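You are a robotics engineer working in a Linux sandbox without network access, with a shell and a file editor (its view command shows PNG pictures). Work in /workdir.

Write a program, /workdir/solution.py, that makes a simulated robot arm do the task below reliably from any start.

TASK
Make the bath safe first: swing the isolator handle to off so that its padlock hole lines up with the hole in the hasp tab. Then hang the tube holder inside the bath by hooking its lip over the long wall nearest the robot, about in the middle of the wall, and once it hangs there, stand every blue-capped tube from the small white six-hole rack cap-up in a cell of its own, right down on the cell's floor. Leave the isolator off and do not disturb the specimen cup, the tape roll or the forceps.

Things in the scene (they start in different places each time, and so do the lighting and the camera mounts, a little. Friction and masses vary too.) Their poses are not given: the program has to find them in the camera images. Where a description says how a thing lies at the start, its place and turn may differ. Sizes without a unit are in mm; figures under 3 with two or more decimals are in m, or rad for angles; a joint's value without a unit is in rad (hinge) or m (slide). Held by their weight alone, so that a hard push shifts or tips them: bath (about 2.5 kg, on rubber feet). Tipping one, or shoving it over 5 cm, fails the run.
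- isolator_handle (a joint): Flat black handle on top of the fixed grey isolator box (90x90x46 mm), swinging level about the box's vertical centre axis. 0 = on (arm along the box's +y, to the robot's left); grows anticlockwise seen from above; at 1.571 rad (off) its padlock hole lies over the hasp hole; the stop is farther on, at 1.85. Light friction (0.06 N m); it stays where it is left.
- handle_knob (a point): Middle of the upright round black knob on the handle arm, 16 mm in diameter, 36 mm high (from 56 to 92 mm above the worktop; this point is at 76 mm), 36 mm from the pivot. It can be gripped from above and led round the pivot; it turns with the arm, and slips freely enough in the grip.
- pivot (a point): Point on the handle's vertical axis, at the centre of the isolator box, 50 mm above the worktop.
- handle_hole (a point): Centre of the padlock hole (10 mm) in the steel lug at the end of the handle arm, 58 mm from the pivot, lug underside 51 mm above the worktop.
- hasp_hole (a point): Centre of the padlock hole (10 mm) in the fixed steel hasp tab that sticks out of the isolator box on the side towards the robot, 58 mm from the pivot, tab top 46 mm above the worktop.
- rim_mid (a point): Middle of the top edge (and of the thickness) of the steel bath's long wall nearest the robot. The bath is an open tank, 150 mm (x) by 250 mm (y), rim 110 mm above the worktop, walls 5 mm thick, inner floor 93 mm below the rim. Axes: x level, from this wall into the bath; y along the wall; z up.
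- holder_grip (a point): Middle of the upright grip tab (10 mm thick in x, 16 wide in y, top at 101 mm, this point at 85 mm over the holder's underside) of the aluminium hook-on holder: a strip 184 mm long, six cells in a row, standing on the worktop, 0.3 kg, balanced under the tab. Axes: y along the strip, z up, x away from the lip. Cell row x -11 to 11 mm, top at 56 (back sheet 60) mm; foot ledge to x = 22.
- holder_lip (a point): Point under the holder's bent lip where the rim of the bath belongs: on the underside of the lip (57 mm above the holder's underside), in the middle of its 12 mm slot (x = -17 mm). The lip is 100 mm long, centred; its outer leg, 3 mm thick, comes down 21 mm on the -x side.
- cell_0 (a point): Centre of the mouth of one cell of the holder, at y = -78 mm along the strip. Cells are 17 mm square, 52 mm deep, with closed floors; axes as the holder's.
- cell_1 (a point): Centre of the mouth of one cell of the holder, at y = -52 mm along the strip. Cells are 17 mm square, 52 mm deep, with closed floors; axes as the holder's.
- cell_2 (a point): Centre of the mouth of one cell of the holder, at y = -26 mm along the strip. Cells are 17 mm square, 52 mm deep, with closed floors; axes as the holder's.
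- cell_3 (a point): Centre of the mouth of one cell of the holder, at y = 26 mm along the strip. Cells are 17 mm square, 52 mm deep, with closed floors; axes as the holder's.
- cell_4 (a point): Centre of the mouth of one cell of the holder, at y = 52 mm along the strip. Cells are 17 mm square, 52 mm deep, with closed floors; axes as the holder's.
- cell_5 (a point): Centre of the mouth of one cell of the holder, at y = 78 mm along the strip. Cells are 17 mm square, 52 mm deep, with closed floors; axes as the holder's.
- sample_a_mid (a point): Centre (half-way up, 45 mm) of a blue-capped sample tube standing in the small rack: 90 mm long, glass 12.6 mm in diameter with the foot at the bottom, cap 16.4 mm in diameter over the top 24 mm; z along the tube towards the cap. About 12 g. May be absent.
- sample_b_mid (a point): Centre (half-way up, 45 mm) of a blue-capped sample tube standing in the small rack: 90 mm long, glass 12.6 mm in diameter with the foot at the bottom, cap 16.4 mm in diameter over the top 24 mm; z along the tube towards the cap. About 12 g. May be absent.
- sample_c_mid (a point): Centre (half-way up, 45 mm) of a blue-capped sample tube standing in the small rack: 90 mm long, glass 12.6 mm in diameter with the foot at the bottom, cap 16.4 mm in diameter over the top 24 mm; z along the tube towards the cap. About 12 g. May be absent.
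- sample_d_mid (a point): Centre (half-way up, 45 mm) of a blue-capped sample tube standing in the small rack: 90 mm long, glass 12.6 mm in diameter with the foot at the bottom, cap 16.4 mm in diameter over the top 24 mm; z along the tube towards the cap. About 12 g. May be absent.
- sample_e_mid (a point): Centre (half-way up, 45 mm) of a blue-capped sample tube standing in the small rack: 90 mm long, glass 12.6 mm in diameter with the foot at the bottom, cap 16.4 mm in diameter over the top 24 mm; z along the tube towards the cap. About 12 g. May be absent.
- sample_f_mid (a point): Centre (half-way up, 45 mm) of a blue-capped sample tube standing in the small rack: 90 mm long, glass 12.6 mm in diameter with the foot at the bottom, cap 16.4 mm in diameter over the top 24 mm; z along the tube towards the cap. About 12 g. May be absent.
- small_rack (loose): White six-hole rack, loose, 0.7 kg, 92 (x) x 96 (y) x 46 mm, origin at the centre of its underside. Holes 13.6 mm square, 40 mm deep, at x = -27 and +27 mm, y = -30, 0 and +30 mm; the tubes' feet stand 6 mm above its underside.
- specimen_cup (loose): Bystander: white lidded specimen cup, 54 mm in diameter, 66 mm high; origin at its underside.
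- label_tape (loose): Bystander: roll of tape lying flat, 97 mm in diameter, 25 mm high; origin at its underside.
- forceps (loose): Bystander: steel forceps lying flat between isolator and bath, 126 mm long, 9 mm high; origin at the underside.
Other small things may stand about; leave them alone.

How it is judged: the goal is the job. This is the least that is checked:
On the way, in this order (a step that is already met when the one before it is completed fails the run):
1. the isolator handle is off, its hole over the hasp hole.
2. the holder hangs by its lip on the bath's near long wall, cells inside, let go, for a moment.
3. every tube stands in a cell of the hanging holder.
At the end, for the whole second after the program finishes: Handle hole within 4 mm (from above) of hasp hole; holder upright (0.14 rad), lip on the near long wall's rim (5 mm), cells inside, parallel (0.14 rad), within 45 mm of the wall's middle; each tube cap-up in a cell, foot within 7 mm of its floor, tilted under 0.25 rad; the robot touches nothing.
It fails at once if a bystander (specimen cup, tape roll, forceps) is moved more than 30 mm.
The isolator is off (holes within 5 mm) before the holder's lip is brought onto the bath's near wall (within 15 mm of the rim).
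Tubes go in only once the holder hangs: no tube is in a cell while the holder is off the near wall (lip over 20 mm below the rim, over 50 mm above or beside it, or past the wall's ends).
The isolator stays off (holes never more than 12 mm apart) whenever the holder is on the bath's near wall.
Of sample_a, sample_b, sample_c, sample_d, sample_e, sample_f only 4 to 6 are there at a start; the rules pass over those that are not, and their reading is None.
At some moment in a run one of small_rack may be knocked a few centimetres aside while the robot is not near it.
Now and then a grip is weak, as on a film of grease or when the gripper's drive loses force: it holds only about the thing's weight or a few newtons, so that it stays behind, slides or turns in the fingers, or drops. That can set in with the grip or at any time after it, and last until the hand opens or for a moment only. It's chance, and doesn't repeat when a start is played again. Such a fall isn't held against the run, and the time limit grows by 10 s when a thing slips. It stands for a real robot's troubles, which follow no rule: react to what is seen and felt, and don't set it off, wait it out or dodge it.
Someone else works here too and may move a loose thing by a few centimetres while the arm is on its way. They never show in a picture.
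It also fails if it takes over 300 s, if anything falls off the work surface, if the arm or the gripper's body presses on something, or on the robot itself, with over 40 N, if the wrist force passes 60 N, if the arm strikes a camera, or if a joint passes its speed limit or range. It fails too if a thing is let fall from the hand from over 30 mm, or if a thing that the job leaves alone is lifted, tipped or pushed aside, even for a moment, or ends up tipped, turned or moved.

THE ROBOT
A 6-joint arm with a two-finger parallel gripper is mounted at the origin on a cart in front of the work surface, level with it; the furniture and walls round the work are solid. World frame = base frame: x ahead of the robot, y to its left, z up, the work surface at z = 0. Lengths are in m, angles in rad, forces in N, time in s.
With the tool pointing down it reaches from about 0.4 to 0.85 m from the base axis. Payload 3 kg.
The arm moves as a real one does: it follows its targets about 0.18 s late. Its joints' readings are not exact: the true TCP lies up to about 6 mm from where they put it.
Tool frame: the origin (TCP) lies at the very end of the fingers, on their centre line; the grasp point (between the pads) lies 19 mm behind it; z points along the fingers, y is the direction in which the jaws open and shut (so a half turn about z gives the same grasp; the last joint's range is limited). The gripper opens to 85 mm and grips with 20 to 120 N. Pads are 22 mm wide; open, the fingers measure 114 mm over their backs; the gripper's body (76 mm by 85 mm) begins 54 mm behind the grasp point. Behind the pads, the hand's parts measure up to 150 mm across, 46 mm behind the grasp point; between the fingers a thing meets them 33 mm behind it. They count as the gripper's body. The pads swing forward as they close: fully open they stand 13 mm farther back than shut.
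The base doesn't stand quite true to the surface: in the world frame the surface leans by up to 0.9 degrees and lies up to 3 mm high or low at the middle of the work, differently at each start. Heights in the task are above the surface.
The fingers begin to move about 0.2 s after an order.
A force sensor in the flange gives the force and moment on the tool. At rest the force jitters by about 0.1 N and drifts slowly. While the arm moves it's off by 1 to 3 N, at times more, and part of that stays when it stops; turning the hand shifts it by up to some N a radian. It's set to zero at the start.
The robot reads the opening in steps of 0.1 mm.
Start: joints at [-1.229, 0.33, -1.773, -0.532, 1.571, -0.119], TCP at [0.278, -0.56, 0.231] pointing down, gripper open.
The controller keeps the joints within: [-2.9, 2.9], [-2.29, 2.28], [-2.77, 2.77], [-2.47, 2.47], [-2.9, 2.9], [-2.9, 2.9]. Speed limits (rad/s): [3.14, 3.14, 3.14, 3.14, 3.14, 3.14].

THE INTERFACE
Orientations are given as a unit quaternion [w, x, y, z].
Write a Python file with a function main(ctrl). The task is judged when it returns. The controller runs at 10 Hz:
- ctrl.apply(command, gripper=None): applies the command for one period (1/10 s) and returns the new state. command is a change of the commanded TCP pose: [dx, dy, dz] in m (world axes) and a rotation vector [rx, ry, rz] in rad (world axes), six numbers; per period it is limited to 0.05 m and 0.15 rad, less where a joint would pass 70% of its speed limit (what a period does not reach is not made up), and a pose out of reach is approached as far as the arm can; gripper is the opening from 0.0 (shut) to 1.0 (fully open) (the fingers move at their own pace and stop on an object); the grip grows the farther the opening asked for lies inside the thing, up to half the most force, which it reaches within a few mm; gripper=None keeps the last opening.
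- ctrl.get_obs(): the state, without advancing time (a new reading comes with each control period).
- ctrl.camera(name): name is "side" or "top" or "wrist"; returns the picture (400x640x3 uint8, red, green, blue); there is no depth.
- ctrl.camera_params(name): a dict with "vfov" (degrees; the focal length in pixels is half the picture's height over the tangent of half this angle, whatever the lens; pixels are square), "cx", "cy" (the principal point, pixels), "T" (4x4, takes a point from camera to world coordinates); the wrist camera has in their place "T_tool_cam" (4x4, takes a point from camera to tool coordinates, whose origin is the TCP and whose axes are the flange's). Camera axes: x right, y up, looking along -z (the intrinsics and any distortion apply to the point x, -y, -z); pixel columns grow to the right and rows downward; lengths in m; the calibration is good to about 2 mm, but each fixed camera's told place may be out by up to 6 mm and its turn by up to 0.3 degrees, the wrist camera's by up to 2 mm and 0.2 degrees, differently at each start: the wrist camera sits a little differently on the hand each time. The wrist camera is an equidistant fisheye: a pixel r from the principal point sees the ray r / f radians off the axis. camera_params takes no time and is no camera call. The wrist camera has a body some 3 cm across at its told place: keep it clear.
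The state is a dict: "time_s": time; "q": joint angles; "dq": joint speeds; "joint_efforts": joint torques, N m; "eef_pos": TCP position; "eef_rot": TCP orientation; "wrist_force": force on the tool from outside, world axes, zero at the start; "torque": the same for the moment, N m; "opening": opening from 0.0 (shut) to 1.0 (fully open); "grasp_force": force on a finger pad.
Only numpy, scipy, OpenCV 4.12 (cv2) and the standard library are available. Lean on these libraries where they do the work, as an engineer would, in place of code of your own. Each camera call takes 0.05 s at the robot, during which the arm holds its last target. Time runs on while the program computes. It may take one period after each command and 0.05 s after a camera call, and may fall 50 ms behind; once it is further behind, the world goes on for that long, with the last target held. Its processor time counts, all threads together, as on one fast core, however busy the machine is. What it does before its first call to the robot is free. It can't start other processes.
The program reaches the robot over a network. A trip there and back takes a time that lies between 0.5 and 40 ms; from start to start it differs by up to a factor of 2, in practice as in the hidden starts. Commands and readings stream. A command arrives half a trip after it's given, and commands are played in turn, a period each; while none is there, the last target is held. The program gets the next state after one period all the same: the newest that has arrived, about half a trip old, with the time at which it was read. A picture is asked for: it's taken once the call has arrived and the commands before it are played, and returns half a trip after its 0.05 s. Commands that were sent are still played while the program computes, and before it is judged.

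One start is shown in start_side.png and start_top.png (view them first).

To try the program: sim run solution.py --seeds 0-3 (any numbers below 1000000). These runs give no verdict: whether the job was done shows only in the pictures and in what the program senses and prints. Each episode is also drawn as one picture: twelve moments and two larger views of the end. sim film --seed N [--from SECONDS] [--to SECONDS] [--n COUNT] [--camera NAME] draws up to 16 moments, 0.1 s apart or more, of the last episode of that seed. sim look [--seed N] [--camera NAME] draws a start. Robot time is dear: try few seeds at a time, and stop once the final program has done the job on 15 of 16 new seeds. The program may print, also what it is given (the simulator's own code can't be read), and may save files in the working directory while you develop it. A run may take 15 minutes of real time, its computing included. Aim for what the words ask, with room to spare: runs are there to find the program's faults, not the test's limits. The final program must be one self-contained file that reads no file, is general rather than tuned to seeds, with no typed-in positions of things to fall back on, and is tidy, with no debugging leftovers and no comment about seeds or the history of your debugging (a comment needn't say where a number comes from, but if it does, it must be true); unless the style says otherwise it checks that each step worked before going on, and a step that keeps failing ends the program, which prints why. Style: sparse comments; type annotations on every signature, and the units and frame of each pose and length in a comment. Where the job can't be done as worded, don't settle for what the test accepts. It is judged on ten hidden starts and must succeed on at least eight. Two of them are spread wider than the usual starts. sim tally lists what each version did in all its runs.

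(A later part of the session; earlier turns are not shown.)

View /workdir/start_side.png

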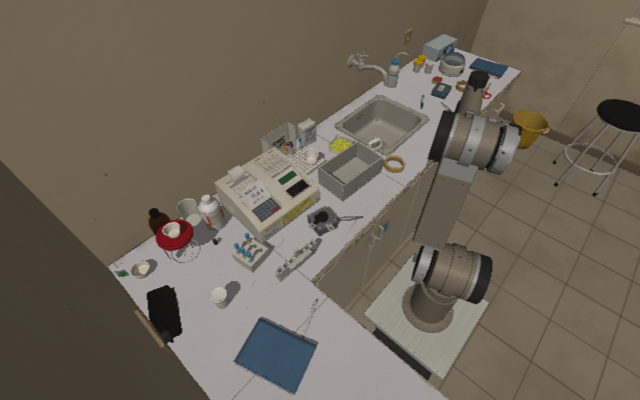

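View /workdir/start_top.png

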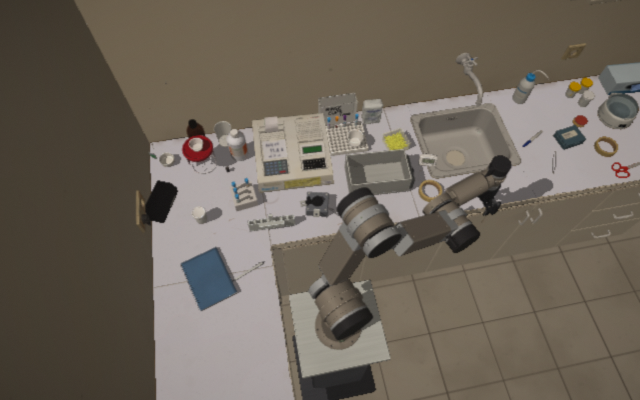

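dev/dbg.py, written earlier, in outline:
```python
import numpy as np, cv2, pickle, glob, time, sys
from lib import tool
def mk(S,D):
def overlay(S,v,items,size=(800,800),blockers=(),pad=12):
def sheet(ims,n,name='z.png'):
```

```bash
cd /workdir && cat > dev/tr.py <<'E'
from dbg import *
D=pickle.load(open(glob.glob('data/r_*%s*'%sys.argv[1])[-1],'rb'))
np.set_printoptions(precision=2,suppress=True,linewidth=200)
for a,b in eval(sys.argv[2]):
  for l in D['log']:
    if a<=l['time_s']<=b: print('%.2f'%l['time_s'],l['eef_pos']*1000,'cmd',l['cmd'][:3]*1000,'F',l['wrist_force'],'M',l['torque'],'gap %.1f gf %.1f dq %.3f'%(l['opening']*85,l['grasp_force'],np.abs(l['dq']).max()))
  print()
E
python3 dev/tr.py 933497 "[(24.2,27.6),(35.1,37),(44.4,46.2),(55.8,58),(68.3,70.5),(72.2,76.6)]"; python3 dev/tr.py 145192 "[(53.2,54.4)]"
```

```text
24.26 [496.68  80.35  73.06] cmd [0. 0. 0.] F [-2.41  0.64  2.68] M [ 0.09  0.52 -0.02] gap 15.6 gf 6.9 dq 0.002
24.36 [496.68  80.35  73.06] cmd [0. 0. 0.] F [-2.35  0.55  2.7 ] M [ 0.09  0.52 -0.02] gap 15.6 gf 6.9 dq 0.001
24.46 [496.68  80.35  73.05] cmd [-0.25 -0.11 -0.  ] F [-2.58  0.61  2.79] M [ 0.09  0.52 -0.03] gap 15.6 gf 6.9 dq 0.001
24.56 [496.68  80.34  73.06] cmd [-0.72 -0.32 -0.  ] F [-2.6   0.81  2.69] M [ 0.11  0.52 -0.06] gap 15.6 gf 6.9 dq 0.075
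24.66 [496.25  80.26  72.98] cmd [-1.13 -0.55 -0.  ] F [ 0.53 -1.4   5.54] M [-0.36 -0.02 -0.08] gap 15.6 gf 7.2 dq 0.189
24.76 [495.7   79.98  72.81] cmd [-1.47 -0.79  0.  ] F [ 0.7   1.69 11.66] M [ 0.16  0.12 -0.06] gap 15.6 gf 7.8 dq 0.308
24.86 [494.8   79.55  72.5 ] cmd [-1.74 -1.05  0.  ] F [ 1.78  1.88 16.86] M [ 0.31 -0.12 -0.01] gap 15.6 gf 8.2 dq 0.426
24.96 [493.23  78.74  71.77] cmd [-1.94 -1.34  0.  ] F [ 3.19  1.73 16.12] M [ 0.26 -0.33  0.01] gap 15.6 gf 8.4 dq 0.535
25.06 [491.18  77.58  70.76] cmd [-2.05 -1.64  0.  ] F [ 3.33  1.65 16.59] M [ 0.16 -0.44  0.02] gap 15.6 gf 8.6 dq 0.632
25.16 [489.23  76.24  70.67] cmd [-2.08 -1.94  0.01] F [ 3.52  2.92 17.73] M [ 0.35 -0.27  0.02] gap 15.6 gf 8.7 dq 0.718
25.26 [487.21  74.63  70.69] cmd [-2.03 -2.23  0.01] F [ 2.85  3.27 18.14] M [ 0.44 -0.19  0.03] gap 15.6 gf 8.7 dq 0.791
25.36 [485.16  72.72  70.71] cmd [-1.91 -2.49  0.01] F [ 2.01  4.71 17.8 ] M [ 0.55 -0.07  0.04] gap 15.6 gf 8.8 dq 0.850
25.46 [483.17  70.57  70.73] cmd [-1.72 -2.71  0.01] F [ 1.86  3.94 18.34] M [ 0.46 -0.06  0.03] gap 15.6 gf 8.8 dq 0.897
25.56 [481.3   68.16  70.72] cmd [-1.48 -2.88  0.01] F [ 1.83  4.52 18.14] M [0.51 0.06 0.03] gap 15.6 gf 8.8 dq 0.925
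25.66 [479.58  65.52  70.72] cmd [-1.21 -2.98  0.02] F [ 0.98  5.08 19.14] M [0.55 0.21 0.04] gap 15.6 gf 8.9 dq 0.941
25.76 [478.11  62.72  70.72] cmd [-0.92 -3.    0.02] F [ 0.9   5.61 17.12] M [0.52 0.15 0.04] gap 15.6 gf 8.8 dq 0.945
25.86 [476.87  59.74  70.64] cmd [-0.64 -2.95  0.02] F [ 1.95  6.36 17.8 ] M [0.53 0.06 0.06] gap 15.6 gf 8.8 dq 0.930
25.96 [475.93  56.78  70.63] cmd [-0.37 -2.82  0.02] F [ 1.69  6.   18.23] M [0.54 0.1  0.08] gap 15.6 gf 8.8 dq 0.903
26.06 [475.26  53.89  70.62] cmd [-0.14 -2.62  0.02] F [ 3.08  6.4  17.77] M [0.56 0.2  0.08] gap 15.6 gf 8.8 dq 0.859
26.16 [474.86  51.12  70.62] cmd [ 0.03 -2.36  0.02] F [ 0.73  6.35 17.35] M [0.56 0.25 0.1 ] gap 15.6 gf 8.8 dq 0.800
26.26 [474.68  48.55  70.63] cmd [ 0.15 -2.03  0.01] F [ 1.39  6.78 17.29] M [0.56 0.25 0.09] gap 15.6 gf 8.8 dq 0.726
26.36 [474.66  46.25  70.63] cmd [ 0.21 -1.66  0.01] F [ 0.51  7.41 16.87] M [0.56 0.24 0.11] gap 15.6 gf 8.8 dq 0.638
26.46 [474.78  44.27  70.65] cmd [ 0.21 -1.24  0.01] F [ 0.64  8.37 16.8 ] M [0.56 0.2  0.12] gap 15.6 gf 8.8 dq 0.533
26.56 [474.94  42.67  70.65] cmd [ 0.15 -0.77  0.01] F [ 1.18  7.69 15.39] M [ 0.59 -0.04  0.13] gap 15.6 gf 8.7 dq 0.415
26.66 [475.05  41.57  70.66] cmd [ 0.06 -0.27  0.  ] F [ 4.57  7.84 15.08] M [ 0.53 -0.54  0.1 ] gap 15.6 gf 8.6 dq 0.280
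26.76 [475.13  40.9   70.66] cmd [0. 0. 0.] F [ 6.57  7.98 13.82] M [ 0.56 -0.96  0.09] gap 15.6 gf 8.5 dq 0.155
26.86 [475.17  40.55  70.66] cmd [0. 0. 0.] F [ 8.42  8.48 12.93] M [ 0.61 -1.28  0.08] gap 15.6 gf 8.4 dq 0.067
26.96 [475.19  40.42  70.67] cmd [0. 0. 0.] F [ 9.08  8.51 12.35] M [ 0.63 -1.42  0.08] gap 15.6 gf 8.4 dq 0.027
27.06 [475.19  40.36  70.67] cmd [0. 0. 0.] F [ 9.46  8.9  12.15] M [ 0.63 -1.48  0.08] gap 15.6 gf 8.3 dq 0.011
27.16 [475.2   40.34  70.67] cmd [0. 0. 0.] F [ 9.82  8.64 11.81] M [ 0.63 -1.5   0.08] gap 15.6 gf 8.3 dq 0.005
27.26 [475.2   40.33  70.67] cmd [0. 0. 0.] F [ 9.44  8.31 11.8 ] M [ 0.63 -1.5   0.08] gap 15.6 gf 8.3 dq 0.003
27.36 [474.69  40.19  70.32] cmd [0. 0. 0.] F [ 1.23  4.87 -0.04] M [ 0.03 -0.01  0.09] gap 26.4 gf 0.0 dq 0.004
27.46 [474.92  40.1   70.89] cmd [0. 0. 0.] F [ 0.87  4.88 -0.41] M [ 0.03 -0.01  0.08] gap 29.9 gf 0.0 dq 0.025
27.56 [475.4   40.06  72.02] cmd [0. 0. 0.] F [ 1.63  4.7  -0.12] M [ 0.03 -0.01  0.08] gap 29.9 gf 0.0 dq 0.021

35.14 [439.02 379.44  71.3 ] cmd [0. 0. 0.] F [-1.52 -0.53  0.7 ] M [ 0.   -0.   -0.02] gap 29.9 gf 0.0 dq 0.012
35.24 [439.02 379.44  71.09] cmd [0. 0. 0.] F [-1.94 -0.45  0.82] M [-0.01  0.   -0.03] gap 29.9 gf 0.0 dq 0.004
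35.34 [439.02 379.45  71.01] cmd [0. 0. 0.] F [-1.75 -0.54  0.79] M [-0.01  0.01 -0.02] gap 29.9 gf 0.0 dq 0.002
35.44 [439.01 379.45  70.97] cmd [0. 0. 0.] F [-1.58 -0.42  1.08] M [-0.    0.01 -0.03] gap 29.9 gf 0.0 dq 0.032
35.54 [439.02 379.45  70.98] cmd [0. 0. 0.] F [-1.92 -0.62  0.69] M [-0.    0.01 -0.03] gap 19.3 gf 0.0 dq 0.002
35.64 [439.05 379.38  70.95] cmd [0. 0. 0.] F [-0.81 -0.55 -1.75] M [-0.02 -0.2  -0.01] gap 9.0 gf 62.0 dq 0.008
35.74 [439.04 379.38  70.94] cmd [0. 0. 0.] F [-1.99 -0.36 -1.6 ] M [ 0.02  0.   -0.02] gap 9.0 gf 62.2 dq 0.002
35.84 [439.04 379.38  70.94] cmd [0.   0.   5.46] F [-1.94 -0.35 -1.55] M [ 0.01  0.   -0.02] gap 9.0 gf 62.2 dq 0.001
35.94 [439.01 379.35  71.3 ] cmd [0.   0.   8.21] F [-1.15  0.04 -2.52] M [ 0.04 -0.12 -0.02] gap 9.0 gf 61.9 dq 0.093
36.04 [437.92 378.64  75.04] cmd [0.   0.   1.33] F [-2.12 -0.36 -3.99] M [ 0.01  0.02 -0.03] gap 9.0 gf 61.9 dq 0.175
36.14 [437.5  378.36  79.56] cmd [0. 0. 0.] F [-1.85 -0.51 -3.43] M [ 0.02 -0.01 -0.03] gap 9.0 gf 61.9 dq 0.103
36.24 [437.3  378.23  82.08] cmd [0. 0. 0.] F [-1.98 -0.38 -3.67] M [ 0.02 -0.01 -0.03] gap 9.0 gf 61.9 dq 0.049
36.34 [437.19 378.16  83.21] cmd [0. 0. 0.] F [-1.74 -0.6  -3.94] M [ 0.02 -0.01 -0.03] gap 9.0 gf 61.9 dq 0.022
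36.44 [437.46 378.33  83.95] cmd [0. 0. 0.] F [-2.28 -0.96 -3.92] M [ 0.02 -0.03 -0.02] gap 9.0 gf 61.8 dq 0.027
36.54 [438.24 378.84  84.97] cmd [0. 0. 0.] F [-2.05 -0.3  -3.78] M [ 0.03 -0.02 -0.02] gap 9.0 gf 61.8 dq 0.012
36.64 [438.56 379.06  85.38] cmd [0. 0. 0.] F [-1.83 -0.85 -4.1 ] M [ 0.02 -0.01 -0.02] gap 9.0 gf 61.8 dq 0.007
36.74 [438.75 379.19  85.61] cmd [0. 0. 0.] F [-1.74 -0.93 -3.87] M [ 0.01 -0.01 -0.02] gap 9.0 gf 61.8 dq 0.004
36.84 [438.87 379.26  85.74] cmd [0. 0. 0.] F [-1.94 -0.81 -4.02] M [ 0.02 -0.01 -0.02] gap 9.0 gf 61.8 dq 0.003

44.48 [ 510.66 -260.07  128.99] cmd [0. 0. 0.] F [-0.7  -0.45 -3.12] M [ 0.    0.   -0.02] gap 9.0 gf 61.9 dq 0.003
44.58 [ 510.65 -260.07  128.93] cmd [-0.01 -0.   -0.12] F [-0.68 -0.3  -2.9 ] M [ 0.01  0.   -0.01] gap 9.0 gf 61.9 dq 0.001
44.68 [ 510.64 -260.07  128.85] cmd [-0.02 -0.01 -0.32] F [-0.66 -0.39 -3.32] M [ 0.    0.01 -0.01] gap 9.0 gf 61.9 dq 0.005
44.78 [ 510.63 -260.08  128.66] cmd [-0.03 -0.01 -0.49] F [-0.61 -0.39 -3.22] M [ 0.01  0.01 -0.01] gap 9.0 gf 61.9 dq 0.010
44.88 [ 510.6  -260.07  128.31] cmd [-0.04 -0.02 -0.62] F [-0.63 -0.56 -3.16] M [-0.    0.   -0.01] gap 9.0 gf 61.9 dq 0.014
44.98 [ 510.56 -260.1   127.8 ] cmd [-0.05 -0.02 -0.72] F [-0.59 -0.69 -3.34] M [ 0.  0. -0.] gap 9.0 gf 61.9 dq 0.018
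45.08 [ 510.51 -260.11  127.18] cmd [-0.06 -0.02 -0.77] F [-1.05 -0.06 -3.07] M [ 0.    0.01 -0.01] gap 9.0 gf 61.9 dq 0.023
45.18 [ 510.46 -260.12  126.5 ] cmd [-0.06 -0.02 -0.8 ] F [-0.75 -0.21 -2.89] M [ 0.    0.01 -0.01] gap 9.0 gf 61.9 dq 0.023
45.28 [ 510.41 -260.13  125.73] cmd [-0.06 -0.02 -0.78] F [-0.58  0.18 -2.66] M [ 0.01  0.01 -0.01] gap 9.0 gf 61.9 dq 0.028
45.38 [ 510.35 -260.17  124.97] cmd [-0.05 -0.02 -0.73] F [-0.52 -0.09 -2.88] M [ 0.   -0.   -0.01] gap 9.0 gf 61.9 dq 0.027
45.48 [ 510.35 -260.22  124.3 ] cmd [-0.05 -0.02 -0.64] F [-1.32  0.47  1.15] M [ 0.09  0.26 -0.02] gap 9.0 gf 62.5 dq 0.034
45.58 [ 510.61 -260.42  124.27] cmd [0.28 0.1  3.97] F [-1.41  0.18  2.46] M [ 0.11  0.25 -0.03] gap 9.0 gf 62.7 dq 0.002
45.68 [ 510.62 -260.43  124.28] cmd [0. 0. 0.] F [-1.24  0.22  2.69] M [ 0.11  0.25 -0.02] gap 9.0 gf 62.7 dq 0.002
45.78 [ 510.56 -260.4   124.22] cmd [0. 0. 0.] F [ 1.48 -1.63  7.8 ] M [-0.25 -0.18 -0.01] gap 9.0 gf 63.4 dq 0.031
45.88 [ 509.62 -259.75  123.07] cmd [0. 0. 0.] F [-0.83 -0.85 -0.49] M [-0.01  0.01 -0.02] gap 19.8 gf 0.0 dq 0.046
45.98 [ 509.5  -259.66  123.95] cmd [0. 0. 0.] F [-0.33 -0.57 -0.04] M [ 0.01 -0.04 -0.01] gap 29.9 gf 0.1 dq 0.024
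46.08 [ 509.48 -259.65  124.77] cmd [0. 0. 0.] F [-0.66  0.08 -0.26] M [ 0.02 -0.06 -0.02] gap 29.9 gf 0.2 dq 0.014
46.18 [ 509.36 -259.58  125.46] cmd [0.   0.   6.38] F [ 0.1  -0.6  -1.24] M [-0.01 -0.13 -0.01] gap 29.9 gf 0.4 dq 0.052

55.87 [553.05 267.69  76.  ] cmd [0. 0. 0.] F [-3.22 -0.42  0.63] M [ 0.    0.02 -0.04] gap 31.9 gf 0.0 dq 0.012
55.97 [553.06 267.7   75.74] cmd [0. 0. 0.] F [-3.32 -0.29  0.73] M [-0.    0.02 -0.03] gap 31.9 gf 0.0 dq 0.007
56.07 [553.06 267.7   75.64] cmd [0. 0. 0.] F [-3.19 -0.42  0.6 ] M [-0.    0.02 -0.04] gap 31.9 gf 0.0 dq 0.003
56.17 [553.06 267.71  75.61] cmd [0. 0. 0.] F [-2.94 -0.28  0.48] M [ 0.    0.02 -0.04] gap 31.9 gf 0.0 dq 0.001
56.27 [553.06 267.7   75.58] cmd [0. 0. 0.] F [-3.3  -0.32  0.55] M [ 0.    0.02 -0.04] gap 21.3 gf 0.0 dq 0.000
56.37 [553.07 267.75  75.61] cmd [0. 0. 0.] F [-5.69  0.65  6.79] M [ 0.23  0.63 -0.03] gap 14.8 gf 39.2 dq 0.001
56.47 [553.01 267.73  75.54] cmd [0. 0. 0.] F [-5.03 -0.1   0.97] M [ 0.12  0.38 -0.03] gap 14.8 gf 38.7 dq 0.003
56.57 [553.04 267.71  75.57] cmd [0.  0.  5.2] F [-4.15  0.02 -0.05] M [ 0.12  0.29 -0.03] gap 15.7 gf 10.9 dq 0.001
56.67 [553.05 267.69  75.94] cmd [ 0.   0.  12.4] F [-2.9  -0.07 -0.77] M [ 0.06  0.05 -0.04] gap 16.3 gf 0.9 dq 0.082
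56.77 [551.46 267.14  81.3 ] cmd [ 0.   0.  14.8] F [-2.2  -0.13 -0.74] M [-0.   -0.01 -0.03] gap 16.2 gf 0.4 dq 0.300
56.87 [549.72 266.55  91.34] cmd [ 0.   0.  12.4] F [-2.8   0.48  0.67] M [-0.    0.01 -0.03] gap 16.2 gf 0.7 dq 0.348
56.97 [549.9  266.62 103.46] cmd [0.  0.  5.2] F [-2.8  -0.84  0.47] M [ 0.01  0.   -0.03] gap 14.2 gf 0.0 dq 0.315
57.07 [550.51 266.83 113.41] cmd [0. 0. 0.] F [-2.59 -0.73  0.3 ] M [ 0.01  0.01 -0.02] gap 14.0 gf 0.0 dq 0.214
57.17 [551.46 267.16 120.06] cmd [0.   0.   6.79] F [-3.43 -0.23 -0.41] M [ 0.01  0.   -0.03] gap 14.0 gf 0.0 dq 0.145
57.27 [551.93 267.32 126.29] cmd [ 0.    0.   17.55] F [-3.3   0.78 -2.27] M [ 0.02  0.01 -0.04] gap 14.0 gf 0.0 dq 0.243
57.37 [552.38 267.47 137.58] cmd [ 0.    0.   24.07] F [-2.68  0.47 -1.58] M [ 0.01  0.01 -0.03] gap 14.0 gf 0.0 dq 0.436
57.47 [552.78 267.61 155.  ] cmd [ 0.    0.   26.34] F [-3.18 -0.97 -0.1 ] M [ 0.01 -0.   -0.03] gap 14.0 gf 0.0 dq 0.617
57.57 [553.25 267.77 177.15] cmd [-0.   -0.01 24.37] F [-2.53 -0.3  -1.42] M [ 0.01 -0.   -0.03] gap 14.0 gf 0.0 dq 0.718
57.67 [553.4  267.82 200.81] cmd [-0.61 -5.97 18.16] F [-2.41 -1.59 -0.3 ] M [ 0.01 -0.01 -0.03] gap 14.0 gf 0.0 dq 0.702
57.77 [551.87 267.25 222.11] cmd [ -1.61 -15.79   7.71] F [-2.82  1.46  0.26] M [ 0.1   0.02 -0.03] gap 14.0 gf 0.0 dq 0.560
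57.87 [549.86 259.91 237.18] cmd [ -2.47 -24.13   0.04] F [-3.04  0.31  0.08] M [ 0.08  0.02 -0.03] gap 14.0 gf 0.0 dq 0.389
57.97 [551.04 244.23 249.06] cmd [ -3.17 -31.     0.  ] F [-3.7   2.27  1.35] M [ 0.07 -0.01 -0.05] gap 14.0 gf 0.0 dq 0.629

68.30 [565.4  295.53  76.99] cmd [0. 0. 0.] F [-2.72 -0.93  0.19] M [-0.    0.02 -0.03] gap 31.9 gf 0.0 dq 0.029
68.40 [565.42 295.54  76.38] cmd [0. 0. 0.] F [-2.75 -0.43  0.62] M [-0.    0.02 -0.03] gap 31.9 gf 0.0 dq 0.012
68.50 [565.44 295.54  76.17] cmd [0. 0. 0.] F [-2.9  -0.47  0.96] M [ 0.    0.02 -0.03] gap 31.9 gf 0.0 dq 0.004
68.60 [565.44 295.54  76.07] cmd [0. 0. 0.] F [-2.92 -0.45  0.83] M [-0.    0.02 -0.03] gap 31.9 gf 0.0 dq 0.003
68.70 [565.42 295.53  76.02] cmd [0. 0. 0.] F [-3.16 -0.73  0.64] M [-0.    0.02 -0.03] gap 31.9 gf 0.0 dq 0.001
68.80 [565.42 295.54  76.01] cmd [0. 0. 0.] F [-3.1  -0.55  0.87] M [-0.    0.02 -0.03] gap 21.3 gf 0.0 dq 0.001
68.90 [565.45 295.56  76.05] cmd [0. 0. 0.] F [-4.01 -0.46  6.9 ] M [ 0.05  0.19 -0.03] gap 14.8 gf 38.5 dq 0.001
69.00 [565.45 295.55  76.06] cmd [0. 0. 0.] F [-3.91 -0.28  7.01] M [ 0.05  0.2  -0.03] gap 14.8 gf 38.6 dq 0.001
69.10 [565.46 295.56  76.06] cmd [0.  0.  5.2] F [-3.95 -0.68  6.81] M [ 0.06  0.2  -0.03] gap 14.8 gf 38.6 dq 0.001
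69.20 [565.45 295.55  76.25] cmd [ 0.   0.  12.4] F [-3.98 -0.09 -0.84] M [ 0.06  0.19 -0.03] gap 14.8 gf 38.1 dq 0.040
69.30 [563.94 294.97  81.14] cmd [ 0.   0.  14.8] F [-2.53 -0.49 -1.98] M [ 0.09 -0.05 -0.04] gap 14.8 gf 38.0 dq 0.293
69.40 [562.31 294.32  91.42] cmd [ 0.   0.  12.4] F [-2.13 -1.88 -1.58] M [-0.14 -0.28 -0.03] gap 15.9 gf 8.3 dq 0.334
69.50 [562.53 294.4  103.72] cmd [0.  0.  5.2] F [-3.65  0.67 -0.56] M [-0.05 -0.12 -0.03] gap 14.8 gf 35.2 dq 0.299
69.60 [563.16 294.67 114.23] cmd [0.   0.   6.79] F [-3.66 -1.58 -0.72] M [-0.03  0.03 -0.03] gap 14.8 gf 35.4 dq 0.246
69.70 [564.   294.98 123.89] cmd [ 0.    0.   17.54] F [-2.9  -0.26 -1.19] M [ 0.01  0.   -0.04] gap 14.8 gf 35.4 dq 0.283
69.80 [564.47 295.17 136.52] cmd [ 0.    0.   24.04] F [-3.79  0.2  -1.03] M [ 0.01  0.   -0.03] gap 14.8 gf 35.4 dq 0.436
69.90 [564.8  295.29 154.33] cmd [ 0.    0.   26.29] F [-4.55  0.17 -1.86] M [ 0.01  0.01 -0.03] gap 14.8 gf 35.4 dq 0.595
70.00 [565.26 295.46 176.64] cmd [-0.   -0.02 24.3 ] F [-2.83 -0.51 -0.03] M [ 0.01  0.01 -0.03] gap 14.8 gf 35.4 dq 0.688
70.10 [565.42 295.53 200.31] cmd [-0.47 -5.22 18.05] F [-1.82 -0.91 -0.23] M [ 0.01 -0.01 -0.04] gap 14.8 gf 35.4 dq 0.669
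70.20 [564.18 294.81 221.56] cmd [ -1.25 -13.8    7.55] F [-3.3   1.68 -0.1 ] M [ 0.08  0.01 -0.03] gap 14.8 gf 35.4 dq 0.527
70.30 [562.76 287.77 236.52] cmd [ -1.93 -21.31   0.03] F [-3.52  1.37  0.38] M [ 0.06  0.03 -0.04] gap 14.8 gf 35.4 dq 0.310
70.40 [564.25 274.02 248.34] cmd [ -2.51 -27.74   0.  ] F [-3.55  1.78  1.08] M [ 0.08 -0.03 -0.03] gap 14.8 gf 35.4 dq 0.502
70.50 [563.08 252.33 252.19] cmd [ -3.   -33.08   0.  ] F [-1.7   0.96 -0.02] M [ 0.05  0.02 -0.03] gap 14.8 gf 35.4 dq 0.690

72.20 [ 521.33 -228.15  208.94] cmd [ 0.    0.   -1.26] F [-0.27 -0.64 -1.07] M [ 0.01 -0.06 -0.01] gap 14.8 gf 35.4 dq 0.354
72.30 [ 520.92 -228.77  200.38] cmd [0. 0. 0.] F [ 0.18 -0.   -0.7 ] M [ 0.01 -0.06 -0.01] gap 14.8 gf 35.4 dq 0.208
72.40 [ 519.91 -229.56  195.07] cmd [0. 0. 0.] F [-0.69 -0.98 -0.26] M [ 0.   -0.06 -0.  ] gap 14.8 gf 35.4 dq 0.095
72.50 [ 519.1 -230.2  192.3] cmd [0. 0. 0.] F [-1.11  0.05  0.53] M [ 0.01 -0.05 -0.01] gap 14.8 gf 35.4 dq 0.040
72.60 [ 518.58 -230.65  190.9 ] cmd [0. 0. 0.] F [-0.5  -0.05  0.84] M [ 0.01 -0.07 -0.  ] gap 14.8 gf 35.4 dq 0.016
72.70 [ 518.27 -230.9   190.18] cmd [0. 0. 0.] F [ 0.08 -0.2   0.27] M [ 0.01 -0.06 -0.  ] gap 14.8 gf 35.4 dq 0.008
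72.80 [ 518.08 -231.04  189.79] cmd [0. 0. 0.] F [-0.3  -0.2   0.82] M [ 0.01 -0.06 -0.01] gap 14.8 gf 35.4 dq 0.004
72.90 [ 517.99 -231.1   189.6 ] cmd [0. 0. 0.] F [ 0.02 -0.38  0.78] M [ 0.   -0.06 -0.  ] gap 14.8 gf 35.4 dq 0.004
73.00 [ 517.93 -231.13  189.49] cmd [0. 0. 0.] F [-0.27 -0.3   0.64] M [ 0.   -0.06 -0.  ] gap 14.8 gf 35.4 dq 0.001
73.17 [ 517.89 -231.14  189.38] cmd [-0.04 -0.01 -0.39] F [-0.17 -0.1   0.62] M [-0.   -0.06 -0.01] gap 14.8 gf 35.4 dq 0.005
73.28 [ 517.86 -231.16  189.15] cmd [-0.11 -0.03 -1.08] F [-0.08 -0.33  0.54] M [ 0.   -0.06 -0.  ] gap 14.8 gf 35.4 dq 0.012
73.38 [ 517.8  -231.18  188.53] cmd [-0.17 -0.05 -1.63] F [ 0.33 -0.47  0.69] M [ 0.01 -0.07  0.  ] gap 14.8 gf 35.4 dq 0.029
73.47 [ 517.67 -231.21  187.36] cmd [-0.21 -0.06 -2.05] F [-0.23 -0.15  0.75] M [ 0.01 -0.06 -0.01] gap 14.8 gf 35.4 dq 0.048
73.58 [ 517.51 -231.27  185.74] cmd [-0.24 -0.07 -2.32] F [-0.69 -0.04  0.67] M [ 0.01 -0.07 -0.  ] gap 14.8 gf 35.4 dq 0.061
73.67 [ 517.3  -231.33  183.73] cmd [-0.25 -0.08 -2.46] F [-0.35 -0.22  0.54] M [ 0.01 -0.07 -0.  ] gap 14.8 gf 35.4 dq 0.072
73.78 [ 517.07 -231.39  181.47] cmd [-0.25 -0.08 -2.46] F [-0.68 -0.87  0.18] M [ 0.02 -0.06 -0.  ] gap 14.8 gf 35.4 dq 0.079
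73.88 [ 516.8  -231.58  179.14] cmd [-0.24 -0.07 -2.32] F [-0.7  -0.76  1.54] M [-0.09  0.05  0.02] gap 14.8 gf 35.4 dq 0.080
73.97 [ 516.52 -231.64  176.73] cmd [-0.21 -0.06 -2.05] F [-0.69 -0.44  0.86] M [-0.09  0.07  0.  ] gap 14.8 gf 35.4 dq 0.081
74.08 [ 516.3  -231.71  174.51] cmd [-0.17 -0.05 -1.63] F [-1.76 -0.63  0.83] M [-0.09  0.11  0.  ] gap 14.8 gf 35.4 dq 0.070
74.17 [ 516.1  -231.75  172.59] cmd [-0.11 -0.03 -1.08] F [-1.08 -1.14  0.91] M [-0.1   0.13  0.01] gap 14.8 gf 35.4 dq 0.058
74.28 [ 515.95 -231.79  171.11] cmd [-0.04 -0.01 -0.39] F [-0.88 -0.99  0.49] M [-0.11  0.16  0.  ] gap 14.8 gf 35.4 dq 0.041
74.38 [ 515.87 -231.82  170.18] cmd [0. 0. 0.] F [-1.36 -0.64  1.11] M [-0.11  0.18  0.  ] gap 14.8 gf 35.4 dq 0.024
74.47 [ 515.83 -231.84  169.74] cmd [0. 0. 0.] F [-1.36 -0.6   0.73] M [-0.11  0.19  0.01] gap 14.8 gf 35.4 dq 0.010
74.58 [ 515.82 -231.84  169.58] cmd [0. 0. 0.] F [-1.43 -0.81  0.89] M [-0.11  0.2   0.01] gap 14.8 gf 35.4 dq 0.004
74.67 [ 515.81 -231.84  169.5 ] cmd [0. 0. 0.] F [-1.29 -0.84  0.78] M [-0.12  0.2   0.  ] gap 14.8 gf 35.4 dq 0.001
74.78 [ 515.81 -231.85  169.44] cmd [-0.11 -0.03 -1.04] F [-1.28 -0.69  0.94] M [-0.12  0.21  0.  ] gap 14.8 gf 35.4 dq 0.008
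74.88 [ 515.79 -231.83  168.9 ] cmd [-0.29 -0.09 -2.85] F [-1.2  -0.53  0.98] M [-0.13  0.24  0.01] gap 14.8 gf 35.4 dq 0.038
74.97 [ 515.68 -231.77  167.24] cmd [-0.43 -0.13 -4.24] F [-1.83 -0.01  1.25] M [-0.17  0.32  0.  ] gap 14.8 gf 35.4 dq 0.080
75.08 [ 515.44 -231.72  164.25] cmd [-0.53 -0.16 -5.22] F [-2.06 -0.97  1.11] M [-0.17  0.38  0.02] gap 14.8 gf 35.4 dq 0.125
75.17 [ 514.87 -232.2   160.04] cmd [-0.59 -0.18 -5.79] F [-1.66 -0.29  0.47] M [-0.11  0.27  0.01] gap 14.8 gf 35.4 dq 0.160
75.28 [ 514.31 -232.41  154.96] cmd [-0.6  -0.19 -5.95] F [-1.7  -0.36  1.6 ] M [-0.13  0.42  0.  ] gap 14.8 gf 35.4 dq 0.183
75.38 [ 513.74 -232.57  149.37] cmd [-0.58 -0.18 -5.69] F [-2.48 -0.69  0.7 ] M [-0.15  0.49  0.  ] gap 14.8 gf 35.4 dq 0.193
75.47 [ 513.21 -232.69  143.72] cmd [-0.51 -0.16 -5.02] F [-1.9  -0.76  1.2 ] M [-0.13  0.4   0.  ] gap 14.8 gf 35.4 dq 0.192
75.58 [ 512.7  -232.81  138.39] cmd [-0.4  -0.12 -3.93] F [-1.65 -0.87  1.34] M [-0.12  0.32  0.  ] gap 14.8 gf 35.4 dq 0.172
75.67 [ 512.25 -232.91  133.78] cmd [-0.25 -0.08 -2.44] F [-1.52 -0.21  0.99] M [-0.1   0.28 -0.  ] gap 14.8 gf 35.4 dq 0.141
75.78 [ 511.89 -232.99  130.27] cmd [-0.06 -0.02 -0.6 ] F [-1.56  0.12  1.33] M [-0.1   0.26  0.  ] gap 14.8 gf 35.4 dq 0.094
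75.88 [ 512.27 -233.5   129.1 ] cmd [0. 0. 0.] F [-4.43 -0.43 13.35] M [-0.18  1.33 -0.01] gap 14.8 gf 36.9 dq 0.064
75.97 [ 512.59 -233.81  128.99] cmd [0.51 0.16 5.01] F [-4.66 -0.51 15.92] M [-0.14  1.51 -0.02] gap 14.8 gf 37.3 dq 0.001
76.08 [ 512.59 -233.79  128.98] cmd [0. 0. 0.] F [-4.89 -0.64 15.84] M [-0.15  1.52 -0.02] gap 14.8 gf 37.3 dq 0.001
76.17 [ 512.57 -233.79  128.97] cmd [0. 0. 0.] F [-4.6  -0.65 17.05] M [-0.16  1.5  -0.01] gap 14.8 gf 37.3 dq 0.022
76.28 [ 511.61 -233.15  127.89] cmd [0. 0. 0.] F [-0.43 -0.27  0.92] M [-0.01 -0.06 -0.01] gap 25.5 gf 0.0 dq 0.038
76.38 [ 510.76 -232.65  127.28] cmd [0. 0. 0.] F [-0.24 -0.72 -0.06] M [ 0.01 -0.06 -0.  ] gap 28.0 gf 0.0 dq 0.038
76.47 [ 510.58 -232.55  128.27] cmd [0. 0. 0.] F [-0.48 -0.36  0.4 ] M [ 0.01 -0.06 -0.  ] gap 28.0 gf 0.0 dq 0.026
76.58 [ 510.34 -232.42  129.26] cmd [0.   0.   6.77] F [-0.06 -0.28 -0.18] M [ 0.01 -0.07 -0.  ] gap 28.0 gf 0.0 dq 0.061

53.23 [579.36 336.59 132.58] cmd [-0.05 -0.11 -1.35] F [-1.09  0.15  0.71] M [0.03 0.03 0.01] gap 31.9 gf 0.0 dq 0.007
53.33 [579.34 336.58 131.96] cmd [-0.12 -0.29 -3.64] F [-1.45  0.37  0.89] M [0.02 0.04 0.  ] gap 31.9 gf 0.0 dq 0.035
53.42 [579.21 336.54 129.96] cmd [-0.18 -0.43 -5.34] F [-1.53  0.77  0.75] M [0.02 0.05 0.01] gap 31.9 gf 0.0 dq 0.078
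53.52 [578.99 336.44 126.29] cmd [-0.22 -0.51 -6.43] F [-1.36 -0.52  0.52] M [0.02 0.04 0.01] gap 31.9 gf 0.0 dq 0.122
53.62 [578.66 336.28 121.17] cmd [-0.23 -0.55 -6.92] F [-1.19  0.57  0.46] M [0.03 0.04 0.01] gap 31.9 gf 0.0 dq 0.156
53.73 [578.26 336.12 115.04] cmd [-0.23 -0.54 -6.81] F [-1.62  0.27  0.57] M [0.01 0.05 0.01] gap 31.9 gf 0.0 dq 0.175
53.83 [577.75 336.15 108.5 ] cmd [-0.2  -0.49 -6.1 ] F [-2.14 -0.49 -0.18] M [0.03 0.06 0.01] gap 31.9 gf 0.0 dq 0.177
53.92 [578.72 336.66 104.21] cmd [-0.16 -0.38 -4.79] F [-7.13 -1.88 32.14] M [-0.95  1.62 -0.07] gap 32.1 gf 15.8 dq 0.233
54.02 [581.17 337.98 103.76] cmd [ 0.53  1.26 15.74] F [-8.47 -1.61 51.51] M [-1.16  1.88 -0.1 ] gap 32.1 gf 25.6 dq 0.067
54.12 [581.22 338.02 103.81] cmd [0. 0. 0.] F [-10.79  -2.68  47.76] M [-1.21  2.27 -0.14] gap 32.1 gf 24.0 dq 0.025
54.23 [579.85 337.4  104.04] cmd [0. 0. 0.] F [-5.2  -0.94 35.26] M [-0.82  1.17 -0.07] gap 32.1 gf 17.5 dq 0.089
54.33 [579.08 337.01 104.59] cmd [0. 0. 0.] F [-11.25  -8.31  38.22] M [-2.04  2.38 -0.15] gap 22.7 gf 18.7 dq 0.044
```

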